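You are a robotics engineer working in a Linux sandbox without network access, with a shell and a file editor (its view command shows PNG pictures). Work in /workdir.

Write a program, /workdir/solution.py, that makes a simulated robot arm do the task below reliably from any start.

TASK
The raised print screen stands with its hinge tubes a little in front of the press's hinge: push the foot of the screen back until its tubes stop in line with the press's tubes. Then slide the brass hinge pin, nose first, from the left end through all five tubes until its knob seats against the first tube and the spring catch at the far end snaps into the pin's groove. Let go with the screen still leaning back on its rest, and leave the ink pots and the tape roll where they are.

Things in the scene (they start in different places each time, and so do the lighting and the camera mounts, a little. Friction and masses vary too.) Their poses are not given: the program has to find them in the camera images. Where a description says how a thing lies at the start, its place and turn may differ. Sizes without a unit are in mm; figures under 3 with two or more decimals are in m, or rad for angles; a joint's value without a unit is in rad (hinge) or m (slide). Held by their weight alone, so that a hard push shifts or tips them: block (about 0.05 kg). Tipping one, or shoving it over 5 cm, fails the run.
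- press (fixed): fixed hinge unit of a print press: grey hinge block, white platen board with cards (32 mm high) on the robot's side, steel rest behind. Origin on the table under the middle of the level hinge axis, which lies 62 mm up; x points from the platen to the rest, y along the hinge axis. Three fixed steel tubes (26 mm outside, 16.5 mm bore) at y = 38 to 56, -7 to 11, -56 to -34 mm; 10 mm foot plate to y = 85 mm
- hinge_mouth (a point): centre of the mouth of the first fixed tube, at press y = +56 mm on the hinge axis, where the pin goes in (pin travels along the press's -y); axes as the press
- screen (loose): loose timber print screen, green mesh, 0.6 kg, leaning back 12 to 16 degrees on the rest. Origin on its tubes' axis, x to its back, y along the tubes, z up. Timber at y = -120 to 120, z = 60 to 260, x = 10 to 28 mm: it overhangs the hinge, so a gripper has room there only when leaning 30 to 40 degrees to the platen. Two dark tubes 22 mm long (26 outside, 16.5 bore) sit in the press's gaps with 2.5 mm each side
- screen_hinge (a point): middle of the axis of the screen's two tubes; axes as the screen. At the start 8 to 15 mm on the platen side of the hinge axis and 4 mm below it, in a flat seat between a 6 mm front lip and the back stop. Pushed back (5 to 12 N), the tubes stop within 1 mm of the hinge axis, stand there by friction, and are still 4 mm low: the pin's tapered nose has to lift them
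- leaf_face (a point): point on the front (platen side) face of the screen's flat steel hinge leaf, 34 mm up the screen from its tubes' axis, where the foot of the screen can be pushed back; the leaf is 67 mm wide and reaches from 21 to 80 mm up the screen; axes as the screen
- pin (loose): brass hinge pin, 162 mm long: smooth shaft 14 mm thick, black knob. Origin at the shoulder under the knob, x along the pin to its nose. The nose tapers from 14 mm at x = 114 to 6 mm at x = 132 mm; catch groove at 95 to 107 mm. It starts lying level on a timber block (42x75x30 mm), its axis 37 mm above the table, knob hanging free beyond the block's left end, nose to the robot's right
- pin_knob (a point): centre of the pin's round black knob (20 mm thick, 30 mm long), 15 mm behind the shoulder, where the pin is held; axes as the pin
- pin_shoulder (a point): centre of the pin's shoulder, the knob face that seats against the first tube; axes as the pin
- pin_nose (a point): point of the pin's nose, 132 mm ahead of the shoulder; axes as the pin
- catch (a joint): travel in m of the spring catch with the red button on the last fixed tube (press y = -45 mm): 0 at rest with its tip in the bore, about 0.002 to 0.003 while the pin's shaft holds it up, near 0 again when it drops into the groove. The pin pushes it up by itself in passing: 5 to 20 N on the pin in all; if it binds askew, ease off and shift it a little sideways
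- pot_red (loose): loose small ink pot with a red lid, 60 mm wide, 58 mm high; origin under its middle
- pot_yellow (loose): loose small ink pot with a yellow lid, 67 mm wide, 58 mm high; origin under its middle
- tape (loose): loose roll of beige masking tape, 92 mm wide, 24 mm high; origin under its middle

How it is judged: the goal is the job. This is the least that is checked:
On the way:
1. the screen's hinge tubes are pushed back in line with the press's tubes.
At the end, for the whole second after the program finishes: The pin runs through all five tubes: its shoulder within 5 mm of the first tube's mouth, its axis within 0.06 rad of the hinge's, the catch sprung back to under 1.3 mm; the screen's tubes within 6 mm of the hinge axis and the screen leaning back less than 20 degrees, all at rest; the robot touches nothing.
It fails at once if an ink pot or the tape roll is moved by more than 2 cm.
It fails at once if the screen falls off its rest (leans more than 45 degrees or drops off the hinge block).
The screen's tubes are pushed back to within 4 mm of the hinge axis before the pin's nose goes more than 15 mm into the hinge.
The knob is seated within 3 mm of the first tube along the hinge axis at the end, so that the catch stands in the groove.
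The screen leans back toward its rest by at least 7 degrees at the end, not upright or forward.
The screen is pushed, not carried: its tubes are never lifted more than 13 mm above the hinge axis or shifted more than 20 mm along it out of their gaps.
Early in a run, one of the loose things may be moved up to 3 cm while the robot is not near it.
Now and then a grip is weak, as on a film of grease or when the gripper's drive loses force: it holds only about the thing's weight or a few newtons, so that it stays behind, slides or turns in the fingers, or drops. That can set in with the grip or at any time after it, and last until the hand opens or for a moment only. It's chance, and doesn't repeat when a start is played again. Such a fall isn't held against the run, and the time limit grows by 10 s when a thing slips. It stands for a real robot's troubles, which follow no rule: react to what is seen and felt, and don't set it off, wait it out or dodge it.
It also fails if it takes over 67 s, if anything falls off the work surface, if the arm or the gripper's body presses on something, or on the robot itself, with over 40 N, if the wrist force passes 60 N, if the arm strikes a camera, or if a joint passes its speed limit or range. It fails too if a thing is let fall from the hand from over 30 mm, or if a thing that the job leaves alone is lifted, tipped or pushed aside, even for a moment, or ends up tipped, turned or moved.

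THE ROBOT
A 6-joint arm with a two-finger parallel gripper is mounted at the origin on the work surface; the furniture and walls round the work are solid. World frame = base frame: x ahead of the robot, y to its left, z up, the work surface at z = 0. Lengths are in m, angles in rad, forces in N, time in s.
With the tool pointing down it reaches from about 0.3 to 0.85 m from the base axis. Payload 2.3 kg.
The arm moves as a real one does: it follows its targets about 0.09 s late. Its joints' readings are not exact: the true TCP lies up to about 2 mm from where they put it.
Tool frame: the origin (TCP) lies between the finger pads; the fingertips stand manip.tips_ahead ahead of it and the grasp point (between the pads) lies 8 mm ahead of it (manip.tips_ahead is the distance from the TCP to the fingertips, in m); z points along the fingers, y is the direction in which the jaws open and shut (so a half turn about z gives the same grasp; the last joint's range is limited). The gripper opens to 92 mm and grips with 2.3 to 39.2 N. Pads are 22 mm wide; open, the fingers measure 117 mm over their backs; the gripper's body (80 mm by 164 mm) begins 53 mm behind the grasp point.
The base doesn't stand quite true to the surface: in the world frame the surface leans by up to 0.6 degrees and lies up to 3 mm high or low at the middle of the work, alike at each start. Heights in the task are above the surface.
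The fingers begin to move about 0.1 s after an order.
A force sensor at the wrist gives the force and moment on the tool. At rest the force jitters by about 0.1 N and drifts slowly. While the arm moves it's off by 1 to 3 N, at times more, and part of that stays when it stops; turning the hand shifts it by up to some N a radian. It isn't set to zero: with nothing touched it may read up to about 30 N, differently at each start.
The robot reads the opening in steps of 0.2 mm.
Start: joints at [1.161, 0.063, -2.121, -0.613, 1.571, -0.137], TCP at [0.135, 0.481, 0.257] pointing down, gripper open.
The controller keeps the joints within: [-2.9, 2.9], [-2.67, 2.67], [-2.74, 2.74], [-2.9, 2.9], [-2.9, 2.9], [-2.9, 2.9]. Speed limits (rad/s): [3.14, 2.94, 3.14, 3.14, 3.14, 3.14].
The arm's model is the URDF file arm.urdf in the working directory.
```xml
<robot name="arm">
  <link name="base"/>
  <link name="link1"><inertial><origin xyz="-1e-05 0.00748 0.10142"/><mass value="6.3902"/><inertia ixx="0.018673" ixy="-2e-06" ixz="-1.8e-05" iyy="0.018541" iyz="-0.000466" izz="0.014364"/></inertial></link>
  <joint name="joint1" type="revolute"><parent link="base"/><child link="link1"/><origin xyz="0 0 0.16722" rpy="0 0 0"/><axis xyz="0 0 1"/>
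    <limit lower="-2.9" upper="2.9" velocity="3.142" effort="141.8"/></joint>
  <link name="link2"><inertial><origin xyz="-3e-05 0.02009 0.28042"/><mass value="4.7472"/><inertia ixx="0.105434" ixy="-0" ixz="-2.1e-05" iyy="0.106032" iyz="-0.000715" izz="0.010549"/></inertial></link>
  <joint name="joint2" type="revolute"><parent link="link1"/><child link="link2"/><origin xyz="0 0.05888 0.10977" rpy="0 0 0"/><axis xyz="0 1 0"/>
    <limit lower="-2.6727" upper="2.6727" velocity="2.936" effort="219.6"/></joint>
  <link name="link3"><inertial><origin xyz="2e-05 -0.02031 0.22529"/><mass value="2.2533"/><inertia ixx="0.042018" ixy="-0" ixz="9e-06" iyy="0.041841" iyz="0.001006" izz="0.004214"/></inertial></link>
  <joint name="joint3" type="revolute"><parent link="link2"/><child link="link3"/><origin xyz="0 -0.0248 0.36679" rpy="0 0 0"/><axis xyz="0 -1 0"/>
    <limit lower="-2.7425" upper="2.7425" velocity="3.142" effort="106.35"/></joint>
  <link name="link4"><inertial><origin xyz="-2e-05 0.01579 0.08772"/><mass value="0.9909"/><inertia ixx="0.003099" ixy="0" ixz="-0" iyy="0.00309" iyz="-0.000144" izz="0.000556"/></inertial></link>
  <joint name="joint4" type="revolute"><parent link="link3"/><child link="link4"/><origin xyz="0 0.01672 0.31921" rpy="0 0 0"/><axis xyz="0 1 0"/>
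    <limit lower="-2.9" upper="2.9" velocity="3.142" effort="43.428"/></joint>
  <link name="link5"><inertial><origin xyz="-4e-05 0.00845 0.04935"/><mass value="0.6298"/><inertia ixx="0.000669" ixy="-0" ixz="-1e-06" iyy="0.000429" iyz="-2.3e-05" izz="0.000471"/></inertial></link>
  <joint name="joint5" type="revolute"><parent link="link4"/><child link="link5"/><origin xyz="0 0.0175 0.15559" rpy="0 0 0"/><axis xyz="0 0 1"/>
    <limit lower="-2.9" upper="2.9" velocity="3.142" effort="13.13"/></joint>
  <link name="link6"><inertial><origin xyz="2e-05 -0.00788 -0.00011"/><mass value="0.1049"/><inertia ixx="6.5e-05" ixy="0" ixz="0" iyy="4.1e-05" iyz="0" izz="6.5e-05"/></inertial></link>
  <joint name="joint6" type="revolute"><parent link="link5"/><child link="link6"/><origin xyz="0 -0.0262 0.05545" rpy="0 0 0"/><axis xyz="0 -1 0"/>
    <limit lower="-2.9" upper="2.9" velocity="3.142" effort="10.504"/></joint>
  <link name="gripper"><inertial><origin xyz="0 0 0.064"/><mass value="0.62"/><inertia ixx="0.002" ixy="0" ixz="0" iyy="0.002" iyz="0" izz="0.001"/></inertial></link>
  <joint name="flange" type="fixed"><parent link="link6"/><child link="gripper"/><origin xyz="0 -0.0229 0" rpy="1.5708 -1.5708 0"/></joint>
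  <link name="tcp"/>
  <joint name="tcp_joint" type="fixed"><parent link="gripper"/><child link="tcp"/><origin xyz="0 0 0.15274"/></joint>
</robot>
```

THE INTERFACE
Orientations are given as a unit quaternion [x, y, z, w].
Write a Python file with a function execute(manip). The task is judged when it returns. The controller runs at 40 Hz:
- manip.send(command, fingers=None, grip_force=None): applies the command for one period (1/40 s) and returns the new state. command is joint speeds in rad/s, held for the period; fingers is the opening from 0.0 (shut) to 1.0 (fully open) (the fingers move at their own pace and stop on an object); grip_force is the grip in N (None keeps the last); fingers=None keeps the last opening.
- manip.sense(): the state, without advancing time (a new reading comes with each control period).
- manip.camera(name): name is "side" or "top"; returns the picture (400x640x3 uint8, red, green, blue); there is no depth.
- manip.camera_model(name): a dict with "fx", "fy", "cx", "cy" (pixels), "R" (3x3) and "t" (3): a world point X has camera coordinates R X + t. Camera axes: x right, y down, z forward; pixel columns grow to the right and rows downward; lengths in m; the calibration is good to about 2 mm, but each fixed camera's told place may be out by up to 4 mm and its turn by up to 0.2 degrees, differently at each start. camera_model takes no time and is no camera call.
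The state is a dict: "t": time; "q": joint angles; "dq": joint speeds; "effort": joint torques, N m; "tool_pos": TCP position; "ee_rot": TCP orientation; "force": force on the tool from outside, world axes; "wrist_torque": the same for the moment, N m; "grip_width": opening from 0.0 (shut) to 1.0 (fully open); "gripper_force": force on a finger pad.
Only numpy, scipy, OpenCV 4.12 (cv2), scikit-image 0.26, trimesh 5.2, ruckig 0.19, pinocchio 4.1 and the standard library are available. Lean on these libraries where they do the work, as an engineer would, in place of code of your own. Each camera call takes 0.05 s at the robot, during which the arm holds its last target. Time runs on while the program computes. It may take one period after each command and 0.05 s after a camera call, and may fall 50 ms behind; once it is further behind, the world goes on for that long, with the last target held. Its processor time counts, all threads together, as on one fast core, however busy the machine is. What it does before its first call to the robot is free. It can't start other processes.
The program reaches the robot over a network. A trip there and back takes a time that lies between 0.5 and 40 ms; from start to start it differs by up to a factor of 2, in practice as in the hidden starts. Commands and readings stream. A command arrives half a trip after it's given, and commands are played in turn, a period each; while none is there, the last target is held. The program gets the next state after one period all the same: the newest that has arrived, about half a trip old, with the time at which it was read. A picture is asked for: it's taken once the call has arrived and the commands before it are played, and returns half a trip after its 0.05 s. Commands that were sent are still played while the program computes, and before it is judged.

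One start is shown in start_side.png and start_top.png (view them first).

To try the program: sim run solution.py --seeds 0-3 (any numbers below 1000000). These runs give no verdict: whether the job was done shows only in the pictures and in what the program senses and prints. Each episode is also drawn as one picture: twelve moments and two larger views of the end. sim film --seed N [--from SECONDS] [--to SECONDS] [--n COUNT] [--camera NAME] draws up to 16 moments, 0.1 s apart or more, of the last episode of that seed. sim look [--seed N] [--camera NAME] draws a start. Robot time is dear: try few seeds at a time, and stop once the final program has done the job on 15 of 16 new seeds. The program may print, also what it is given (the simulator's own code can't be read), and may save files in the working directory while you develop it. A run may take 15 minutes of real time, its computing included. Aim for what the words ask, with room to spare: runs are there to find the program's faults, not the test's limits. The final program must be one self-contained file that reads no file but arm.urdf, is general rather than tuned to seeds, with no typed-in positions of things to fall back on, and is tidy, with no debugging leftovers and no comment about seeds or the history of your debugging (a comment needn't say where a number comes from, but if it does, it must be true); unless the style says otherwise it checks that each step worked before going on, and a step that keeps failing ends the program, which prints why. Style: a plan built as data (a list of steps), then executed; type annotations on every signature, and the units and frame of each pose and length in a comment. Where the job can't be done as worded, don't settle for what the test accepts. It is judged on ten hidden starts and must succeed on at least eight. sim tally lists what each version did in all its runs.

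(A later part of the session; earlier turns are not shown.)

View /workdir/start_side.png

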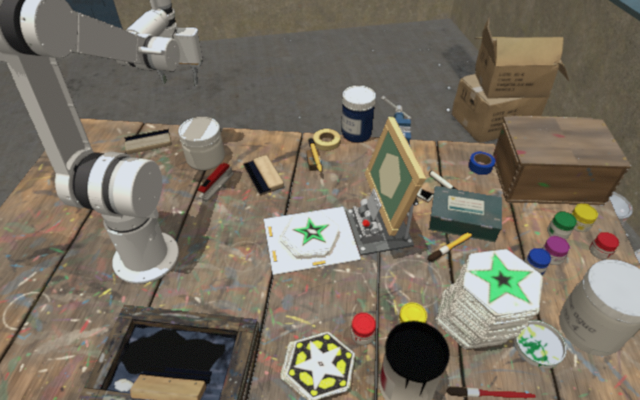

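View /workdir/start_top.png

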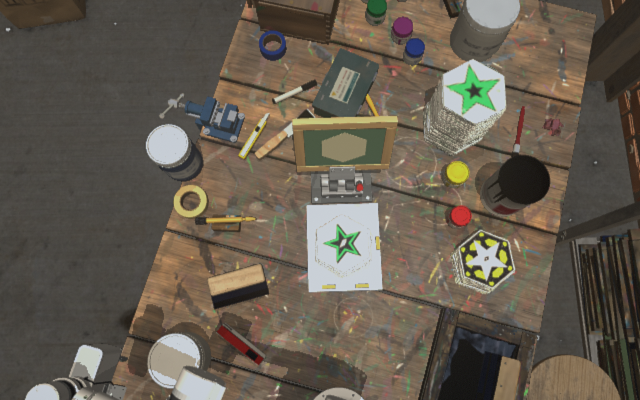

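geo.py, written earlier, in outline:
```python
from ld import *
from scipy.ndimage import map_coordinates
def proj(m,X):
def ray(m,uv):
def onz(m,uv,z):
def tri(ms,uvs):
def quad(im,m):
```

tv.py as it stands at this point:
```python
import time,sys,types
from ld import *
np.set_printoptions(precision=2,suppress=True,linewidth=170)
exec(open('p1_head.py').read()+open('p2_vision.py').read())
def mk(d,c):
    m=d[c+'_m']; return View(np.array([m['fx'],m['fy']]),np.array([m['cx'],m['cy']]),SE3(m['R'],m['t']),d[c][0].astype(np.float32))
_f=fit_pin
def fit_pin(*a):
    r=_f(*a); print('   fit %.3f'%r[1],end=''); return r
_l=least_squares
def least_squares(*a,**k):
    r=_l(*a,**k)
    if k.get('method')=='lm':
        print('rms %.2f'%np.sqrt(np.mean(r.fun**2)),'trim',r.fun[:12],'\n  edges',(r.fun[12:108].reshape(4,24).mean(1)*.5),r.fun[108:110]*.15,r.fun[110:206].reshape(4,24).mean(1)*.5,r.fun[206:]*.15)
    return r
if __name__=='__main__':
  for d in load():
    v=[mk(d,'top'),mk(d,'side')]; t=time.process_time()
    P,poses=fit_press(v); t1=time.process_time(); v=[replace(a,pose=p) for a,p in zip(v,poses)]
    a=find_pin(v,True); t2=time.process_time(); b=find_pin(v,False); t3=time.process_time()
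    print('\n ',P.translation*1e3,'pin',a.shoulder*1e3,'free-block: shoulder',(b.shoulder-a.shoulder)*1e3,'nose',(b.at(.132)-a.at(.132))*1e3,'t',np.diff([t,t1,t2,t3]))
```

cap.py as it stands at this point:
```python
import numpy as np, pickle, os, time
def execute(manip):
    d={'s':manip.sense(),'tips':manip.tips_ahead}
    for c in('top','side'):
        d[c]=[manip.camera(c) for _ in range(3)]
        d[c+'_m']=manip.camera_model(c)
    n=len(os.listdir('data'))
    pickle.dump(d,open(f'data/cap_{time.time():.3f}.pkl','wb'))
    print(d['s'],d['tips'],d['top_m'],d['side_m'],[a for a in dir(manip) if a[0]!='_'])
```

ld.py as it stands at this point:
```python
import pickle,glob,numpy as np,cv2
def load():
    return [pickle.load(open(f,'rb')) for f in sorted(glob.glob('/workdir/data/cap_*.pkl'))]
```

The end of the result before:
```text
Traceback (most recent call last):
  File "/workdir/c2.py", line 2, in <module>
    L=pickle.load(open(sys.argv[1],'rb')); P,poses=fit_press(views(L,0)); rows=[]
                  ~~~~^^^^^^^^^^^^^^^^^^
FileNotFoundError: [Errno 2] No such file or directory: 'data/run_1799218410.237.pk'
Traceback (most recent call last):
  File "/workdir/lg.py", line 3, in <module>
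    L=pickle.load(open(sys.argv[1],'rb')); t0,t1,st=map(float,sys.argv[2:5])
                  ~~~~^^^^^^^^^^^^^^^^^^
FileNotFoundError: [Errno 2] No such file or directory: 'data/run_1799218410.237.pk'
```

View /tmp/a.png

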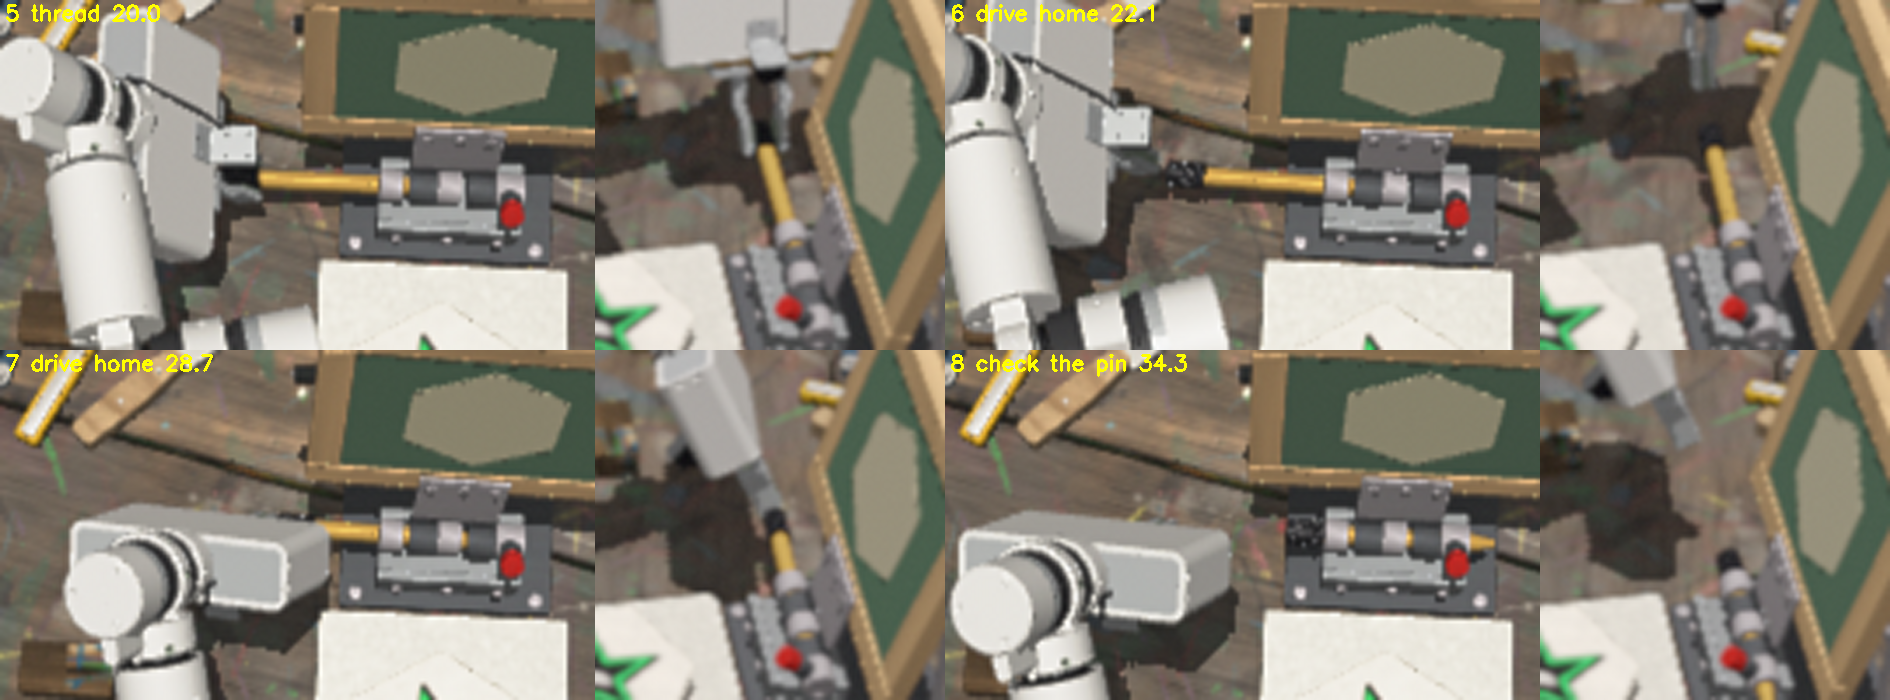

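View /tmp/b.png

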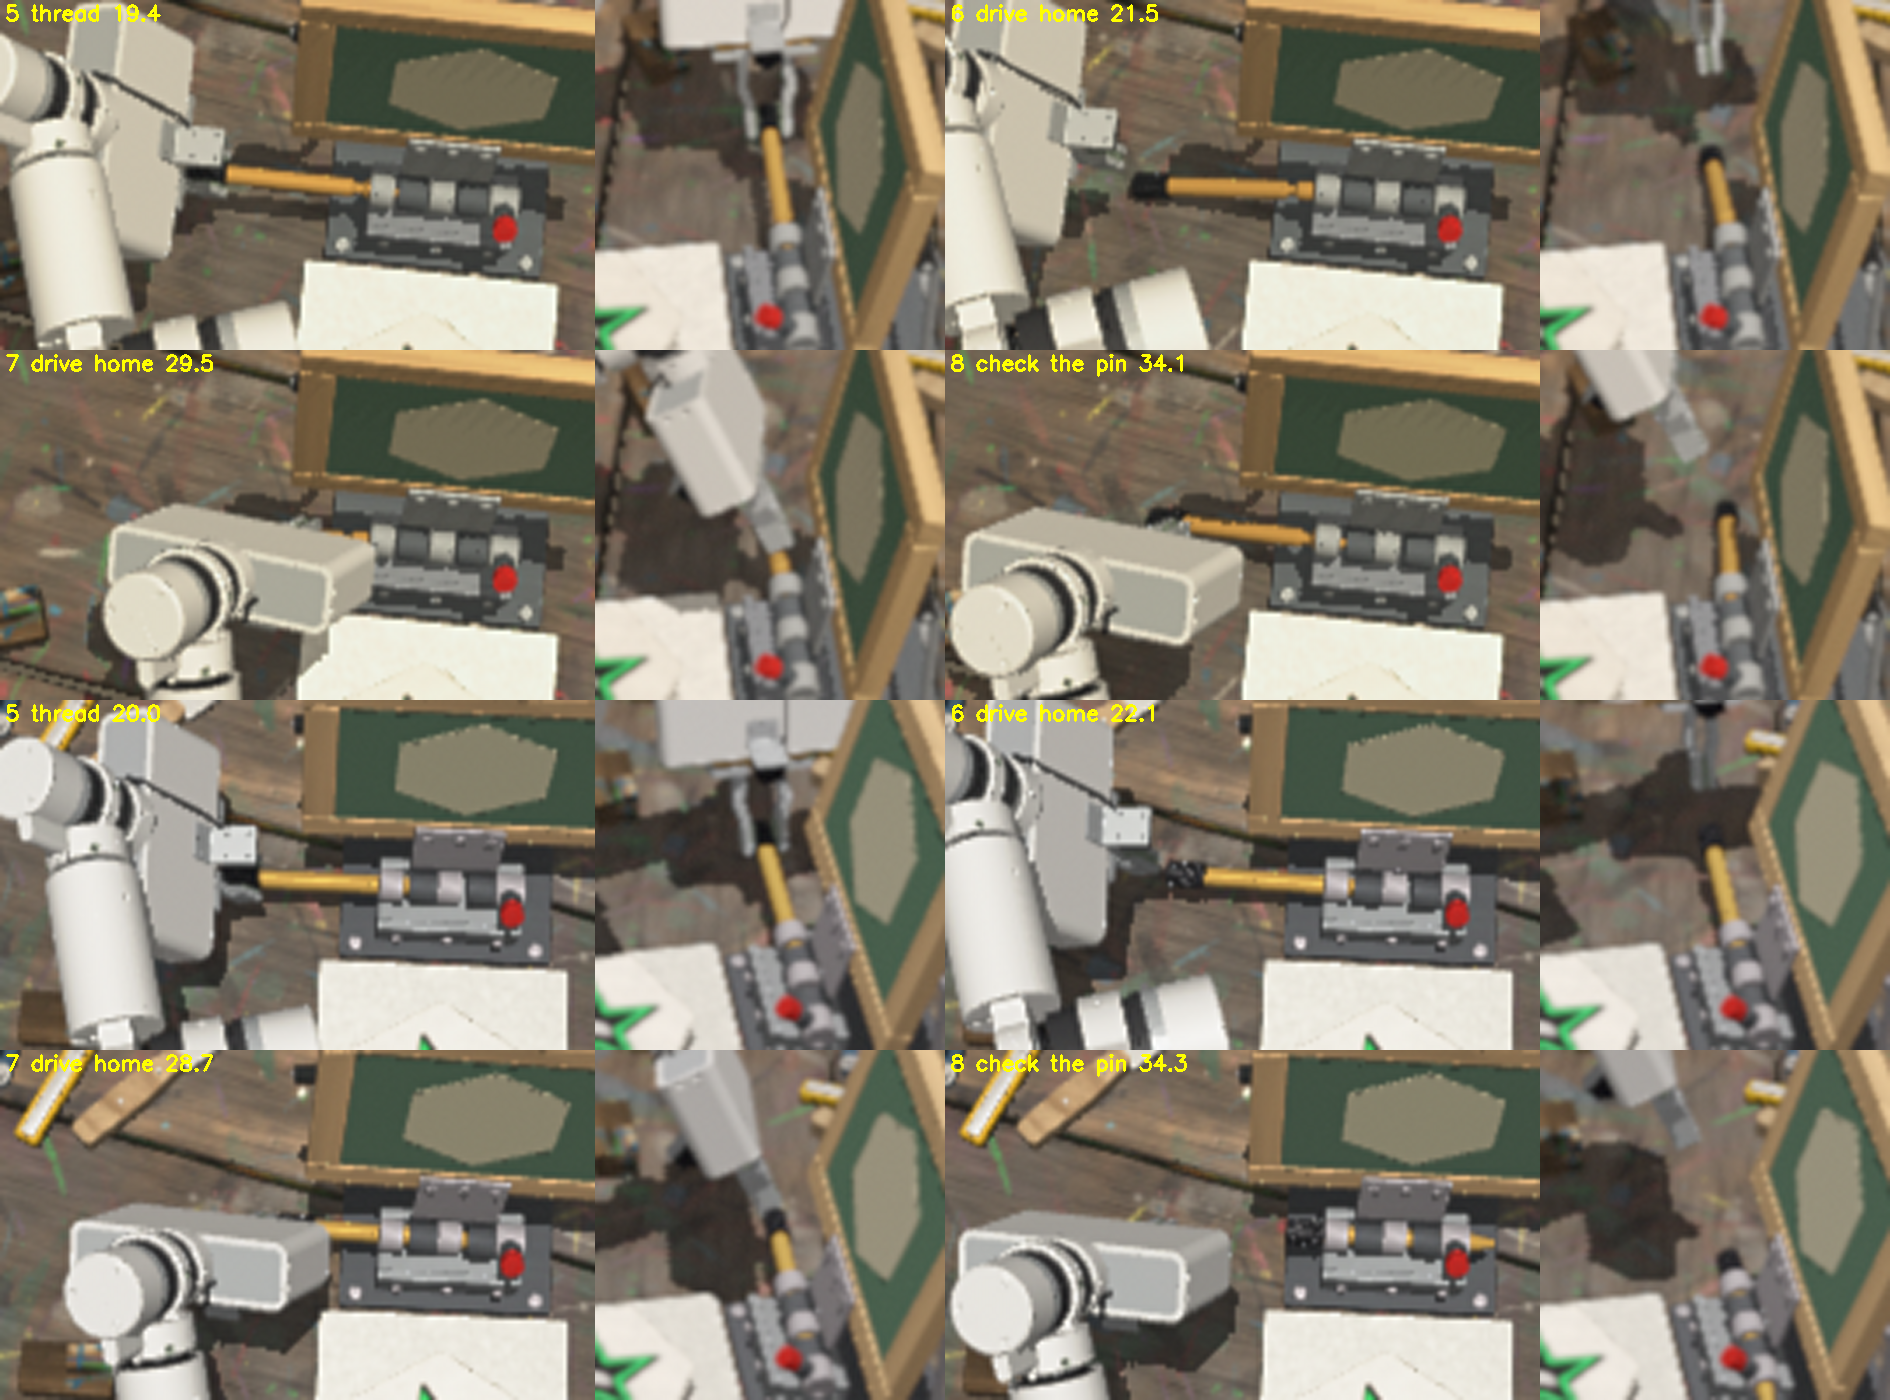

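```bash
cd /workdir; time (for s in $(seq 100 129); do sim look --seed $s --camera top; done | tail -3); ls pics | head -50; python3 - <<'E'
from geo import *
D=load(); d=D[0]
cv2.imwrite('/tmp/a.png',np.hstack([cv2.resize(d['top'][0][100:200,140:240,::-1],None,fx=8,fy=8,interpolation=cv2.INTER_CUBIC),cv2.resize(d['side'][0][70:170,300:400,::-1],None,fx=8,fy=8,interpolation=cv2.INTER_CUBIC)]))
for d in D:
    uv=[]
    for c,(x,y) in(('top',(178,137)),('side',(352,97))):
        n,l,st,ce=cv2.connectedComponentsWithStats((d[c][0].min(2)>185).astype(np.uint8)); k=[i for i in range(1,n) if st[i,4]>200]; i=min(k,key=lambda i:np.hypot(ce[i,0]-x,ce[i,1]-y)); uv.append(ce[i]); 
        if c=='top': a=st[i,4]
    X=tri([d['top_m'],d['side_m']],uv)[0]; print(X,np.sqrt(a/np.pi)*(d['top_m']['R']@X+d['top_m']['t'])[2]/501)
E
```

```text
picture: /workdir/pics/look_28.png
picture: /workdir/pics/look_29.png
picture: /workdir/pics/look_30.png
film_12_0.png
film_12_1.png
film_12_2.png
film_14_0.png
film_14_1.png
film_15_1.png
film_16_2.png
film_17_3.png
film_9_0.png
look_1.png
look_10.png
look_11.png
look_12.png
look_13.png
look_14.png
look_15.png
look_16.png
look_17.png
look_18.png
look_19.png
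look_2.png
look_20.png
look_21.png
look_22.png
look_23.png
look_24.png
look_25.png
look_26.png
look_27.png
look_28.png
look_29.png
look_3.png
look_30.png
look_4.png
look_5.png
look_6.png
look_7.png
look_8.png
look_9.png
part_0_0.png
part_1_0.png
[0.7011 0.4207 0.1586] 0.05123177527923704
[0.7022 0.4197 0.1542] 0.05161803337586405
[0.7008 0.4194 0.165 ] 0.049743257373377946
[0.7035 0.4286 0.1484] 0.05052567645720967
[0.6971 0.418  0.164 ] 0.05108876800223836
[0.7018 0.4204 0.1609] 0.05032543581010728
[0.697  0.4196 0.1582] 0.05138757432189925
[0.699  0.4224 0.1586] 0.051268275721075014

real	4m13.242s
user	0m2.053s
sys	0m0.910s
```

```bash
cd /workdir; cat > dist.py <<'E'
from tv import *
import tv
d=load()[0]; v0=mk(d,'top'); sift=cv2.SIFT_create(); g0=cv2.cvtColor(d['top'][0],cv2.COLOR_RGB2GRAY); k0,d0=sift.detectAndCompute(g0,None)
out=[];cr=[]
for i in range(1,31):
    im=cv2.imread(f'pics/look_{i}.png')[:,:,::-1]
    if im.shape[0]!=400: im=cv2.resize(im,(640,400),interpolation=cv2.INTER_AREA)
    k,ds=sift.detectAndCompute(cv2.cvtColor(np.ascontiguousarray(im),cv2.COLOR_RGB2GRAY),None)
    mt=[a for a,b in cv2.BFMatcher().knnMatch(ds,d0,2) if a.distance<.75*b.distance]
    H,_=cv2.findHomography(np.float32([k[a.queryIdx].pt for a in mt]),np.float32([k0[a.trainIdx].pt for a in mt]),cv2.RANSAC,1.5)
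    v=replace(v0,rgb=cv2.warpPerspective(im.astype(np.float32),H,(640,400),flags=cv2.INTER_CUBIC,borderMode=cv2.BORDER_REPLICATE))
    cr.append(cv2.resize(v.rgb[160:260,160:320,::-1],None,fx=2.3,fy=2.3))
    try: P=rough_press(v)
    except StepFailed: print('nopress');continue
    bars=[v.lift(b,.037) for b in brass_bars(v,v.brass())]; bars=[b[np.argsort(-b[:,1])] for b in bars if b[:,0].max()<.64 and b[:,1].min()>0.05]
    if not bars: print(i,'nopin'); continue
    b=bars[0]; a=unit(b[1]-b[0]); kn=b[0]-.015*a
    out.append([*(P[:2]*1e3),np.degrees(P[2]),*(kn[:2]*1e3),np.degrees(np.arctan2(a[0],-a[1])),np.linalg.norm(b[1]-b[0])*1e3]); print(99+i,np.array(out[-1]),len(bars))
print(np.min(out,0),np.max(out,0)); np.save('data/dist.npy',out)
cv2.imwrite('/tmp/a.png',np.vstack([np.hstack(cr[i:i+5]) for i in range(0,30,5)]).clip(0,255).astype(np.uint8))
E
python3 dist.py
```

View /tmp/a.png

```text
100 [ 597.09 -154.24   -6.51  498.03  279.58    3.79  130.88] 1
101 [639.55  20.8   -3.21 546.38 345.94  -3.   131.82] 1
102 [589.83 -11.25  -9.93 507.95 329.45 -16.56 131.41] 1
103 [615.37 -63.48  -9.85 571.2  322.46  -4.94 132.8 ] 1
104 [574.56 -98.21  -5.76 534.28 275.25  -9.69 133.54] 1
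105 [548.83  33.11   0.21 456.28 340.3    8.92 131.66] 1
nopress
107 [ 605.67 -124.38    5.15  500.78  279.66   -7.53  131.93] 1
108 [579.3  -80.04  -3.62 471.78 291.99  -0.1  132.48] 1
109 [581.65 -60.61  -5.54 492.65 338.46  -8.7  132.29] 1
110 [588.65 -17.6    0.11 463.42 353.26  -8.67 131.71] 1
nopress
112 [628.16 -56.11 -11.14 541.08 302.94  12.38 132.23] 1
113 [ 607.38 -126.06    2.36  505.91  299.06    6.38  131.6 ] 1
114 [ 590.84 -122.66    4.57  548.88  253.41  -16.01  131.21] 1
115 [577.75 -91.91  -3.57 526.02 291.87 -17.33 131.68] 1
116 [580.93 -21.62  10.55 520.76 316.07 -14.83 132.02] 1
117 [ 613.6  -153.17   -3.06  493.22  263.39   -4.55  131.21] 1
118 [ 586.71 -134.2    -6.68  466.17  227.52   13.61  131.19] 1
119 [574.76 -76.86   8.07 537.07 310.45  -3.97 131.8 ] 1
120 [587.45 -16.71  -9.35 541.57 350.92  -0.08 131.07] 1
121 [611.48  -5.49   1.49 498.19 352.3    7.19 128.93] 1
122 [ 587.53 -125.59    5.06  481.78  239.08    6.34  131.35] 1
nopress
124 [ 585.55 -118.72   -7.81  506.35  231.05   18.79  130.1 ] 1
125 [ 603.08 -136.51   -7.28  478.87  209.46    5.42  131.06] 1
126 [593.76 -90.67  11.04 554.86 208.26 -18.09 131.03] 1
127 [608.15 -54.45   7.31 534.16 348.19   4.43 131.41] 1
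128 [626.66 -22.42  -2.59 549.19 351.21  -9.2  133.48] 1
129 [581.35 -93.87  10.37 501.81 281.84 -11.08 130.82] 1
[ 548.83 -154.24  -11.14  456.28  208.26  -18.09  128.93] [639.55  33.11  11.04 571.2  353.26  18.79 133.54]
```

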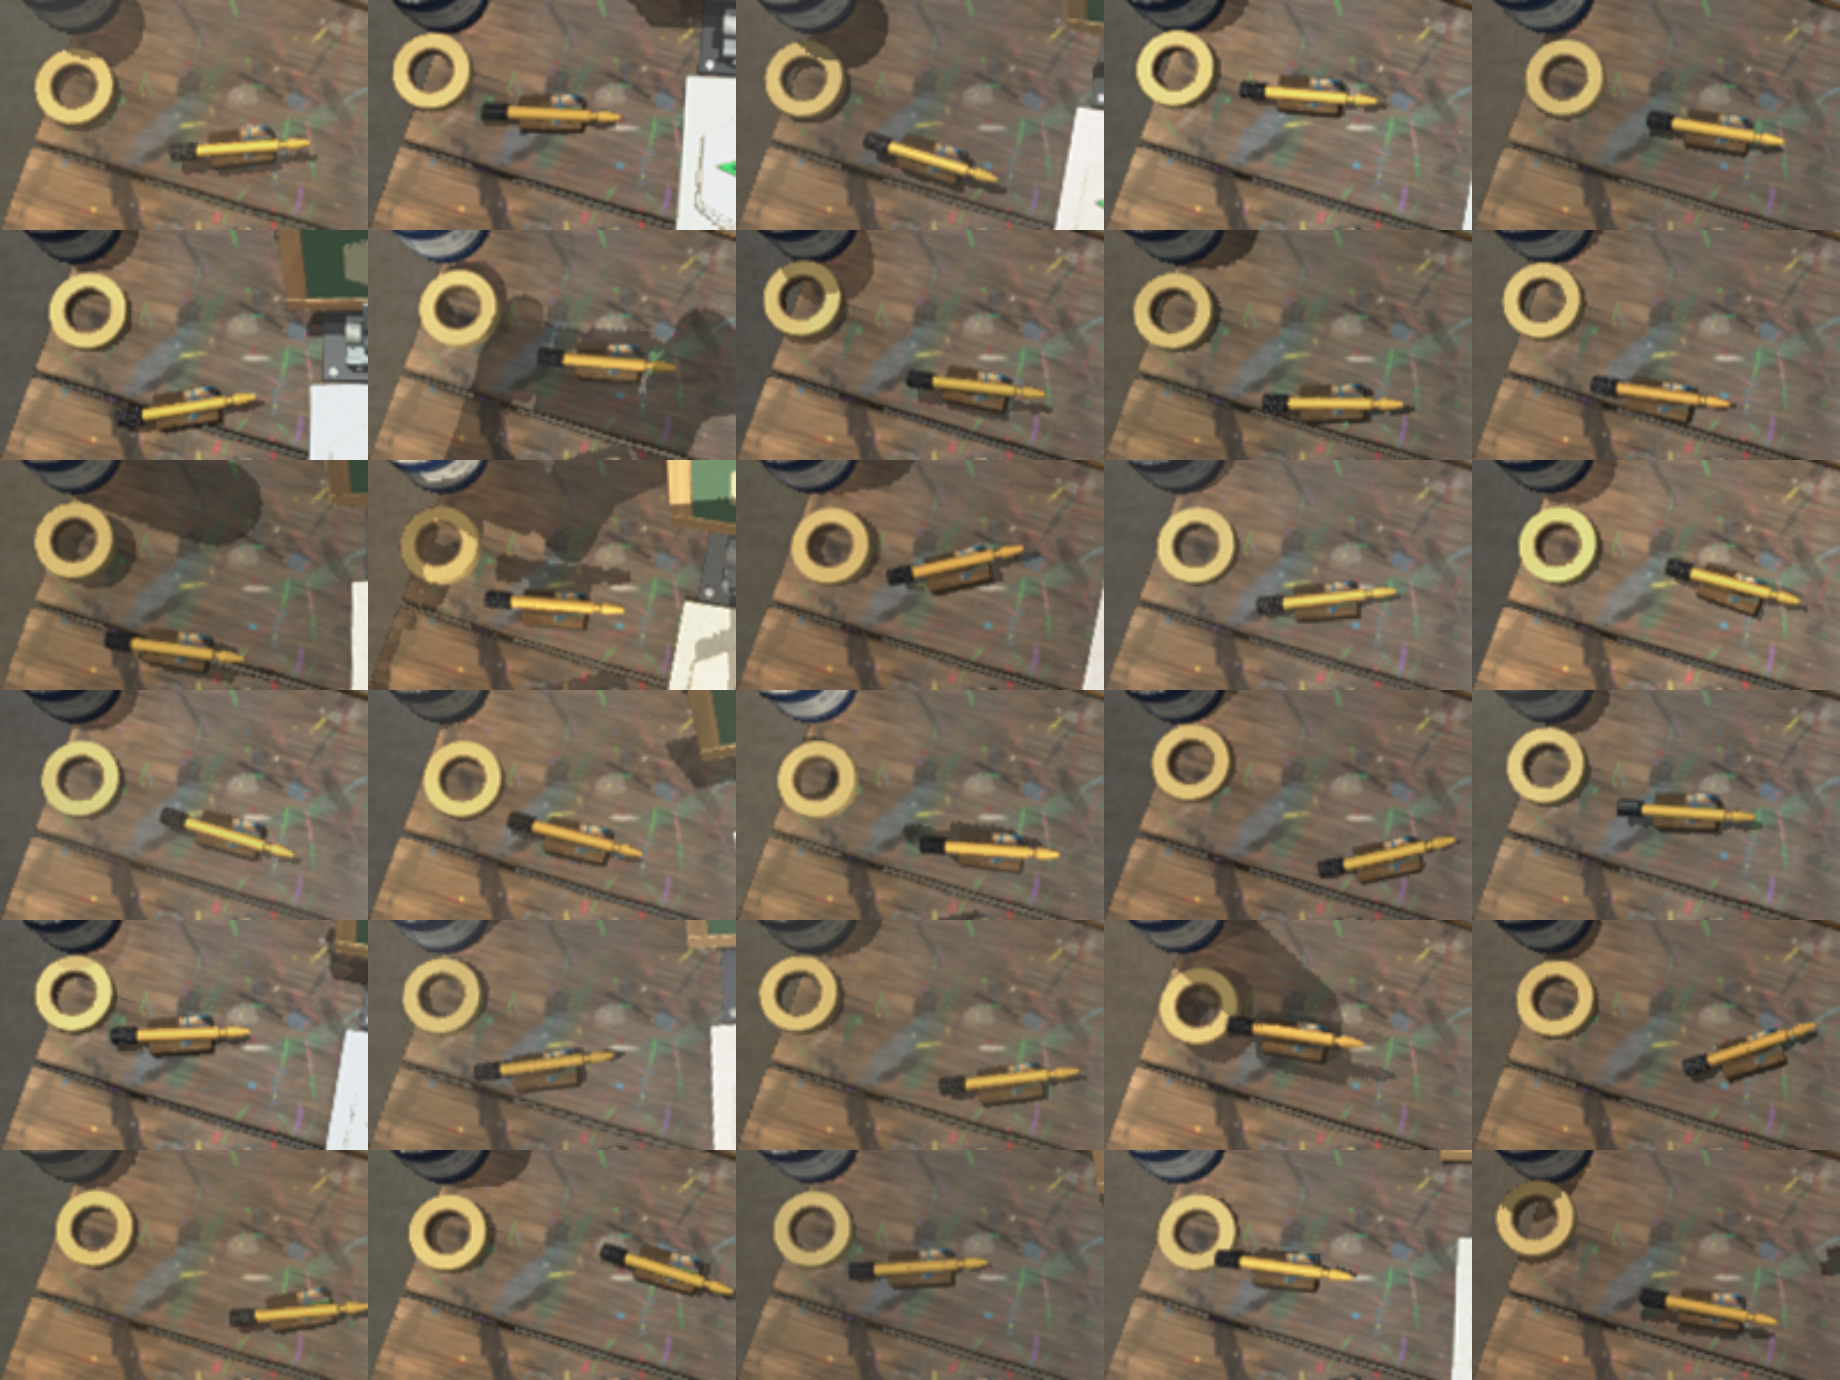

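```bash
cd /workdir; sed -i '/print(d\[/d' cap.py; for s in 106 111 123; do sim run cap.py --seeds $s | head -1; done; python3 -c "
from ld import *
D=load()[8:]
cv2.imwrite('/tmp/a.png',np.vstack([np.hstack([cv2.resize(d[c][0][y:y+240,x:x+380,::-1],None,fx=2.4,fy=2.4,interpolation=cv2.INTER_CUBIC) for c,x,y in(('top',140,90),('side',180,90))]) for d in D]))"
```

View /tmp/a.png

```text
seed 106: ran (1.61 s)
seed 111: ran (1.62 s)
seed 123: ran (1.62 s)
```

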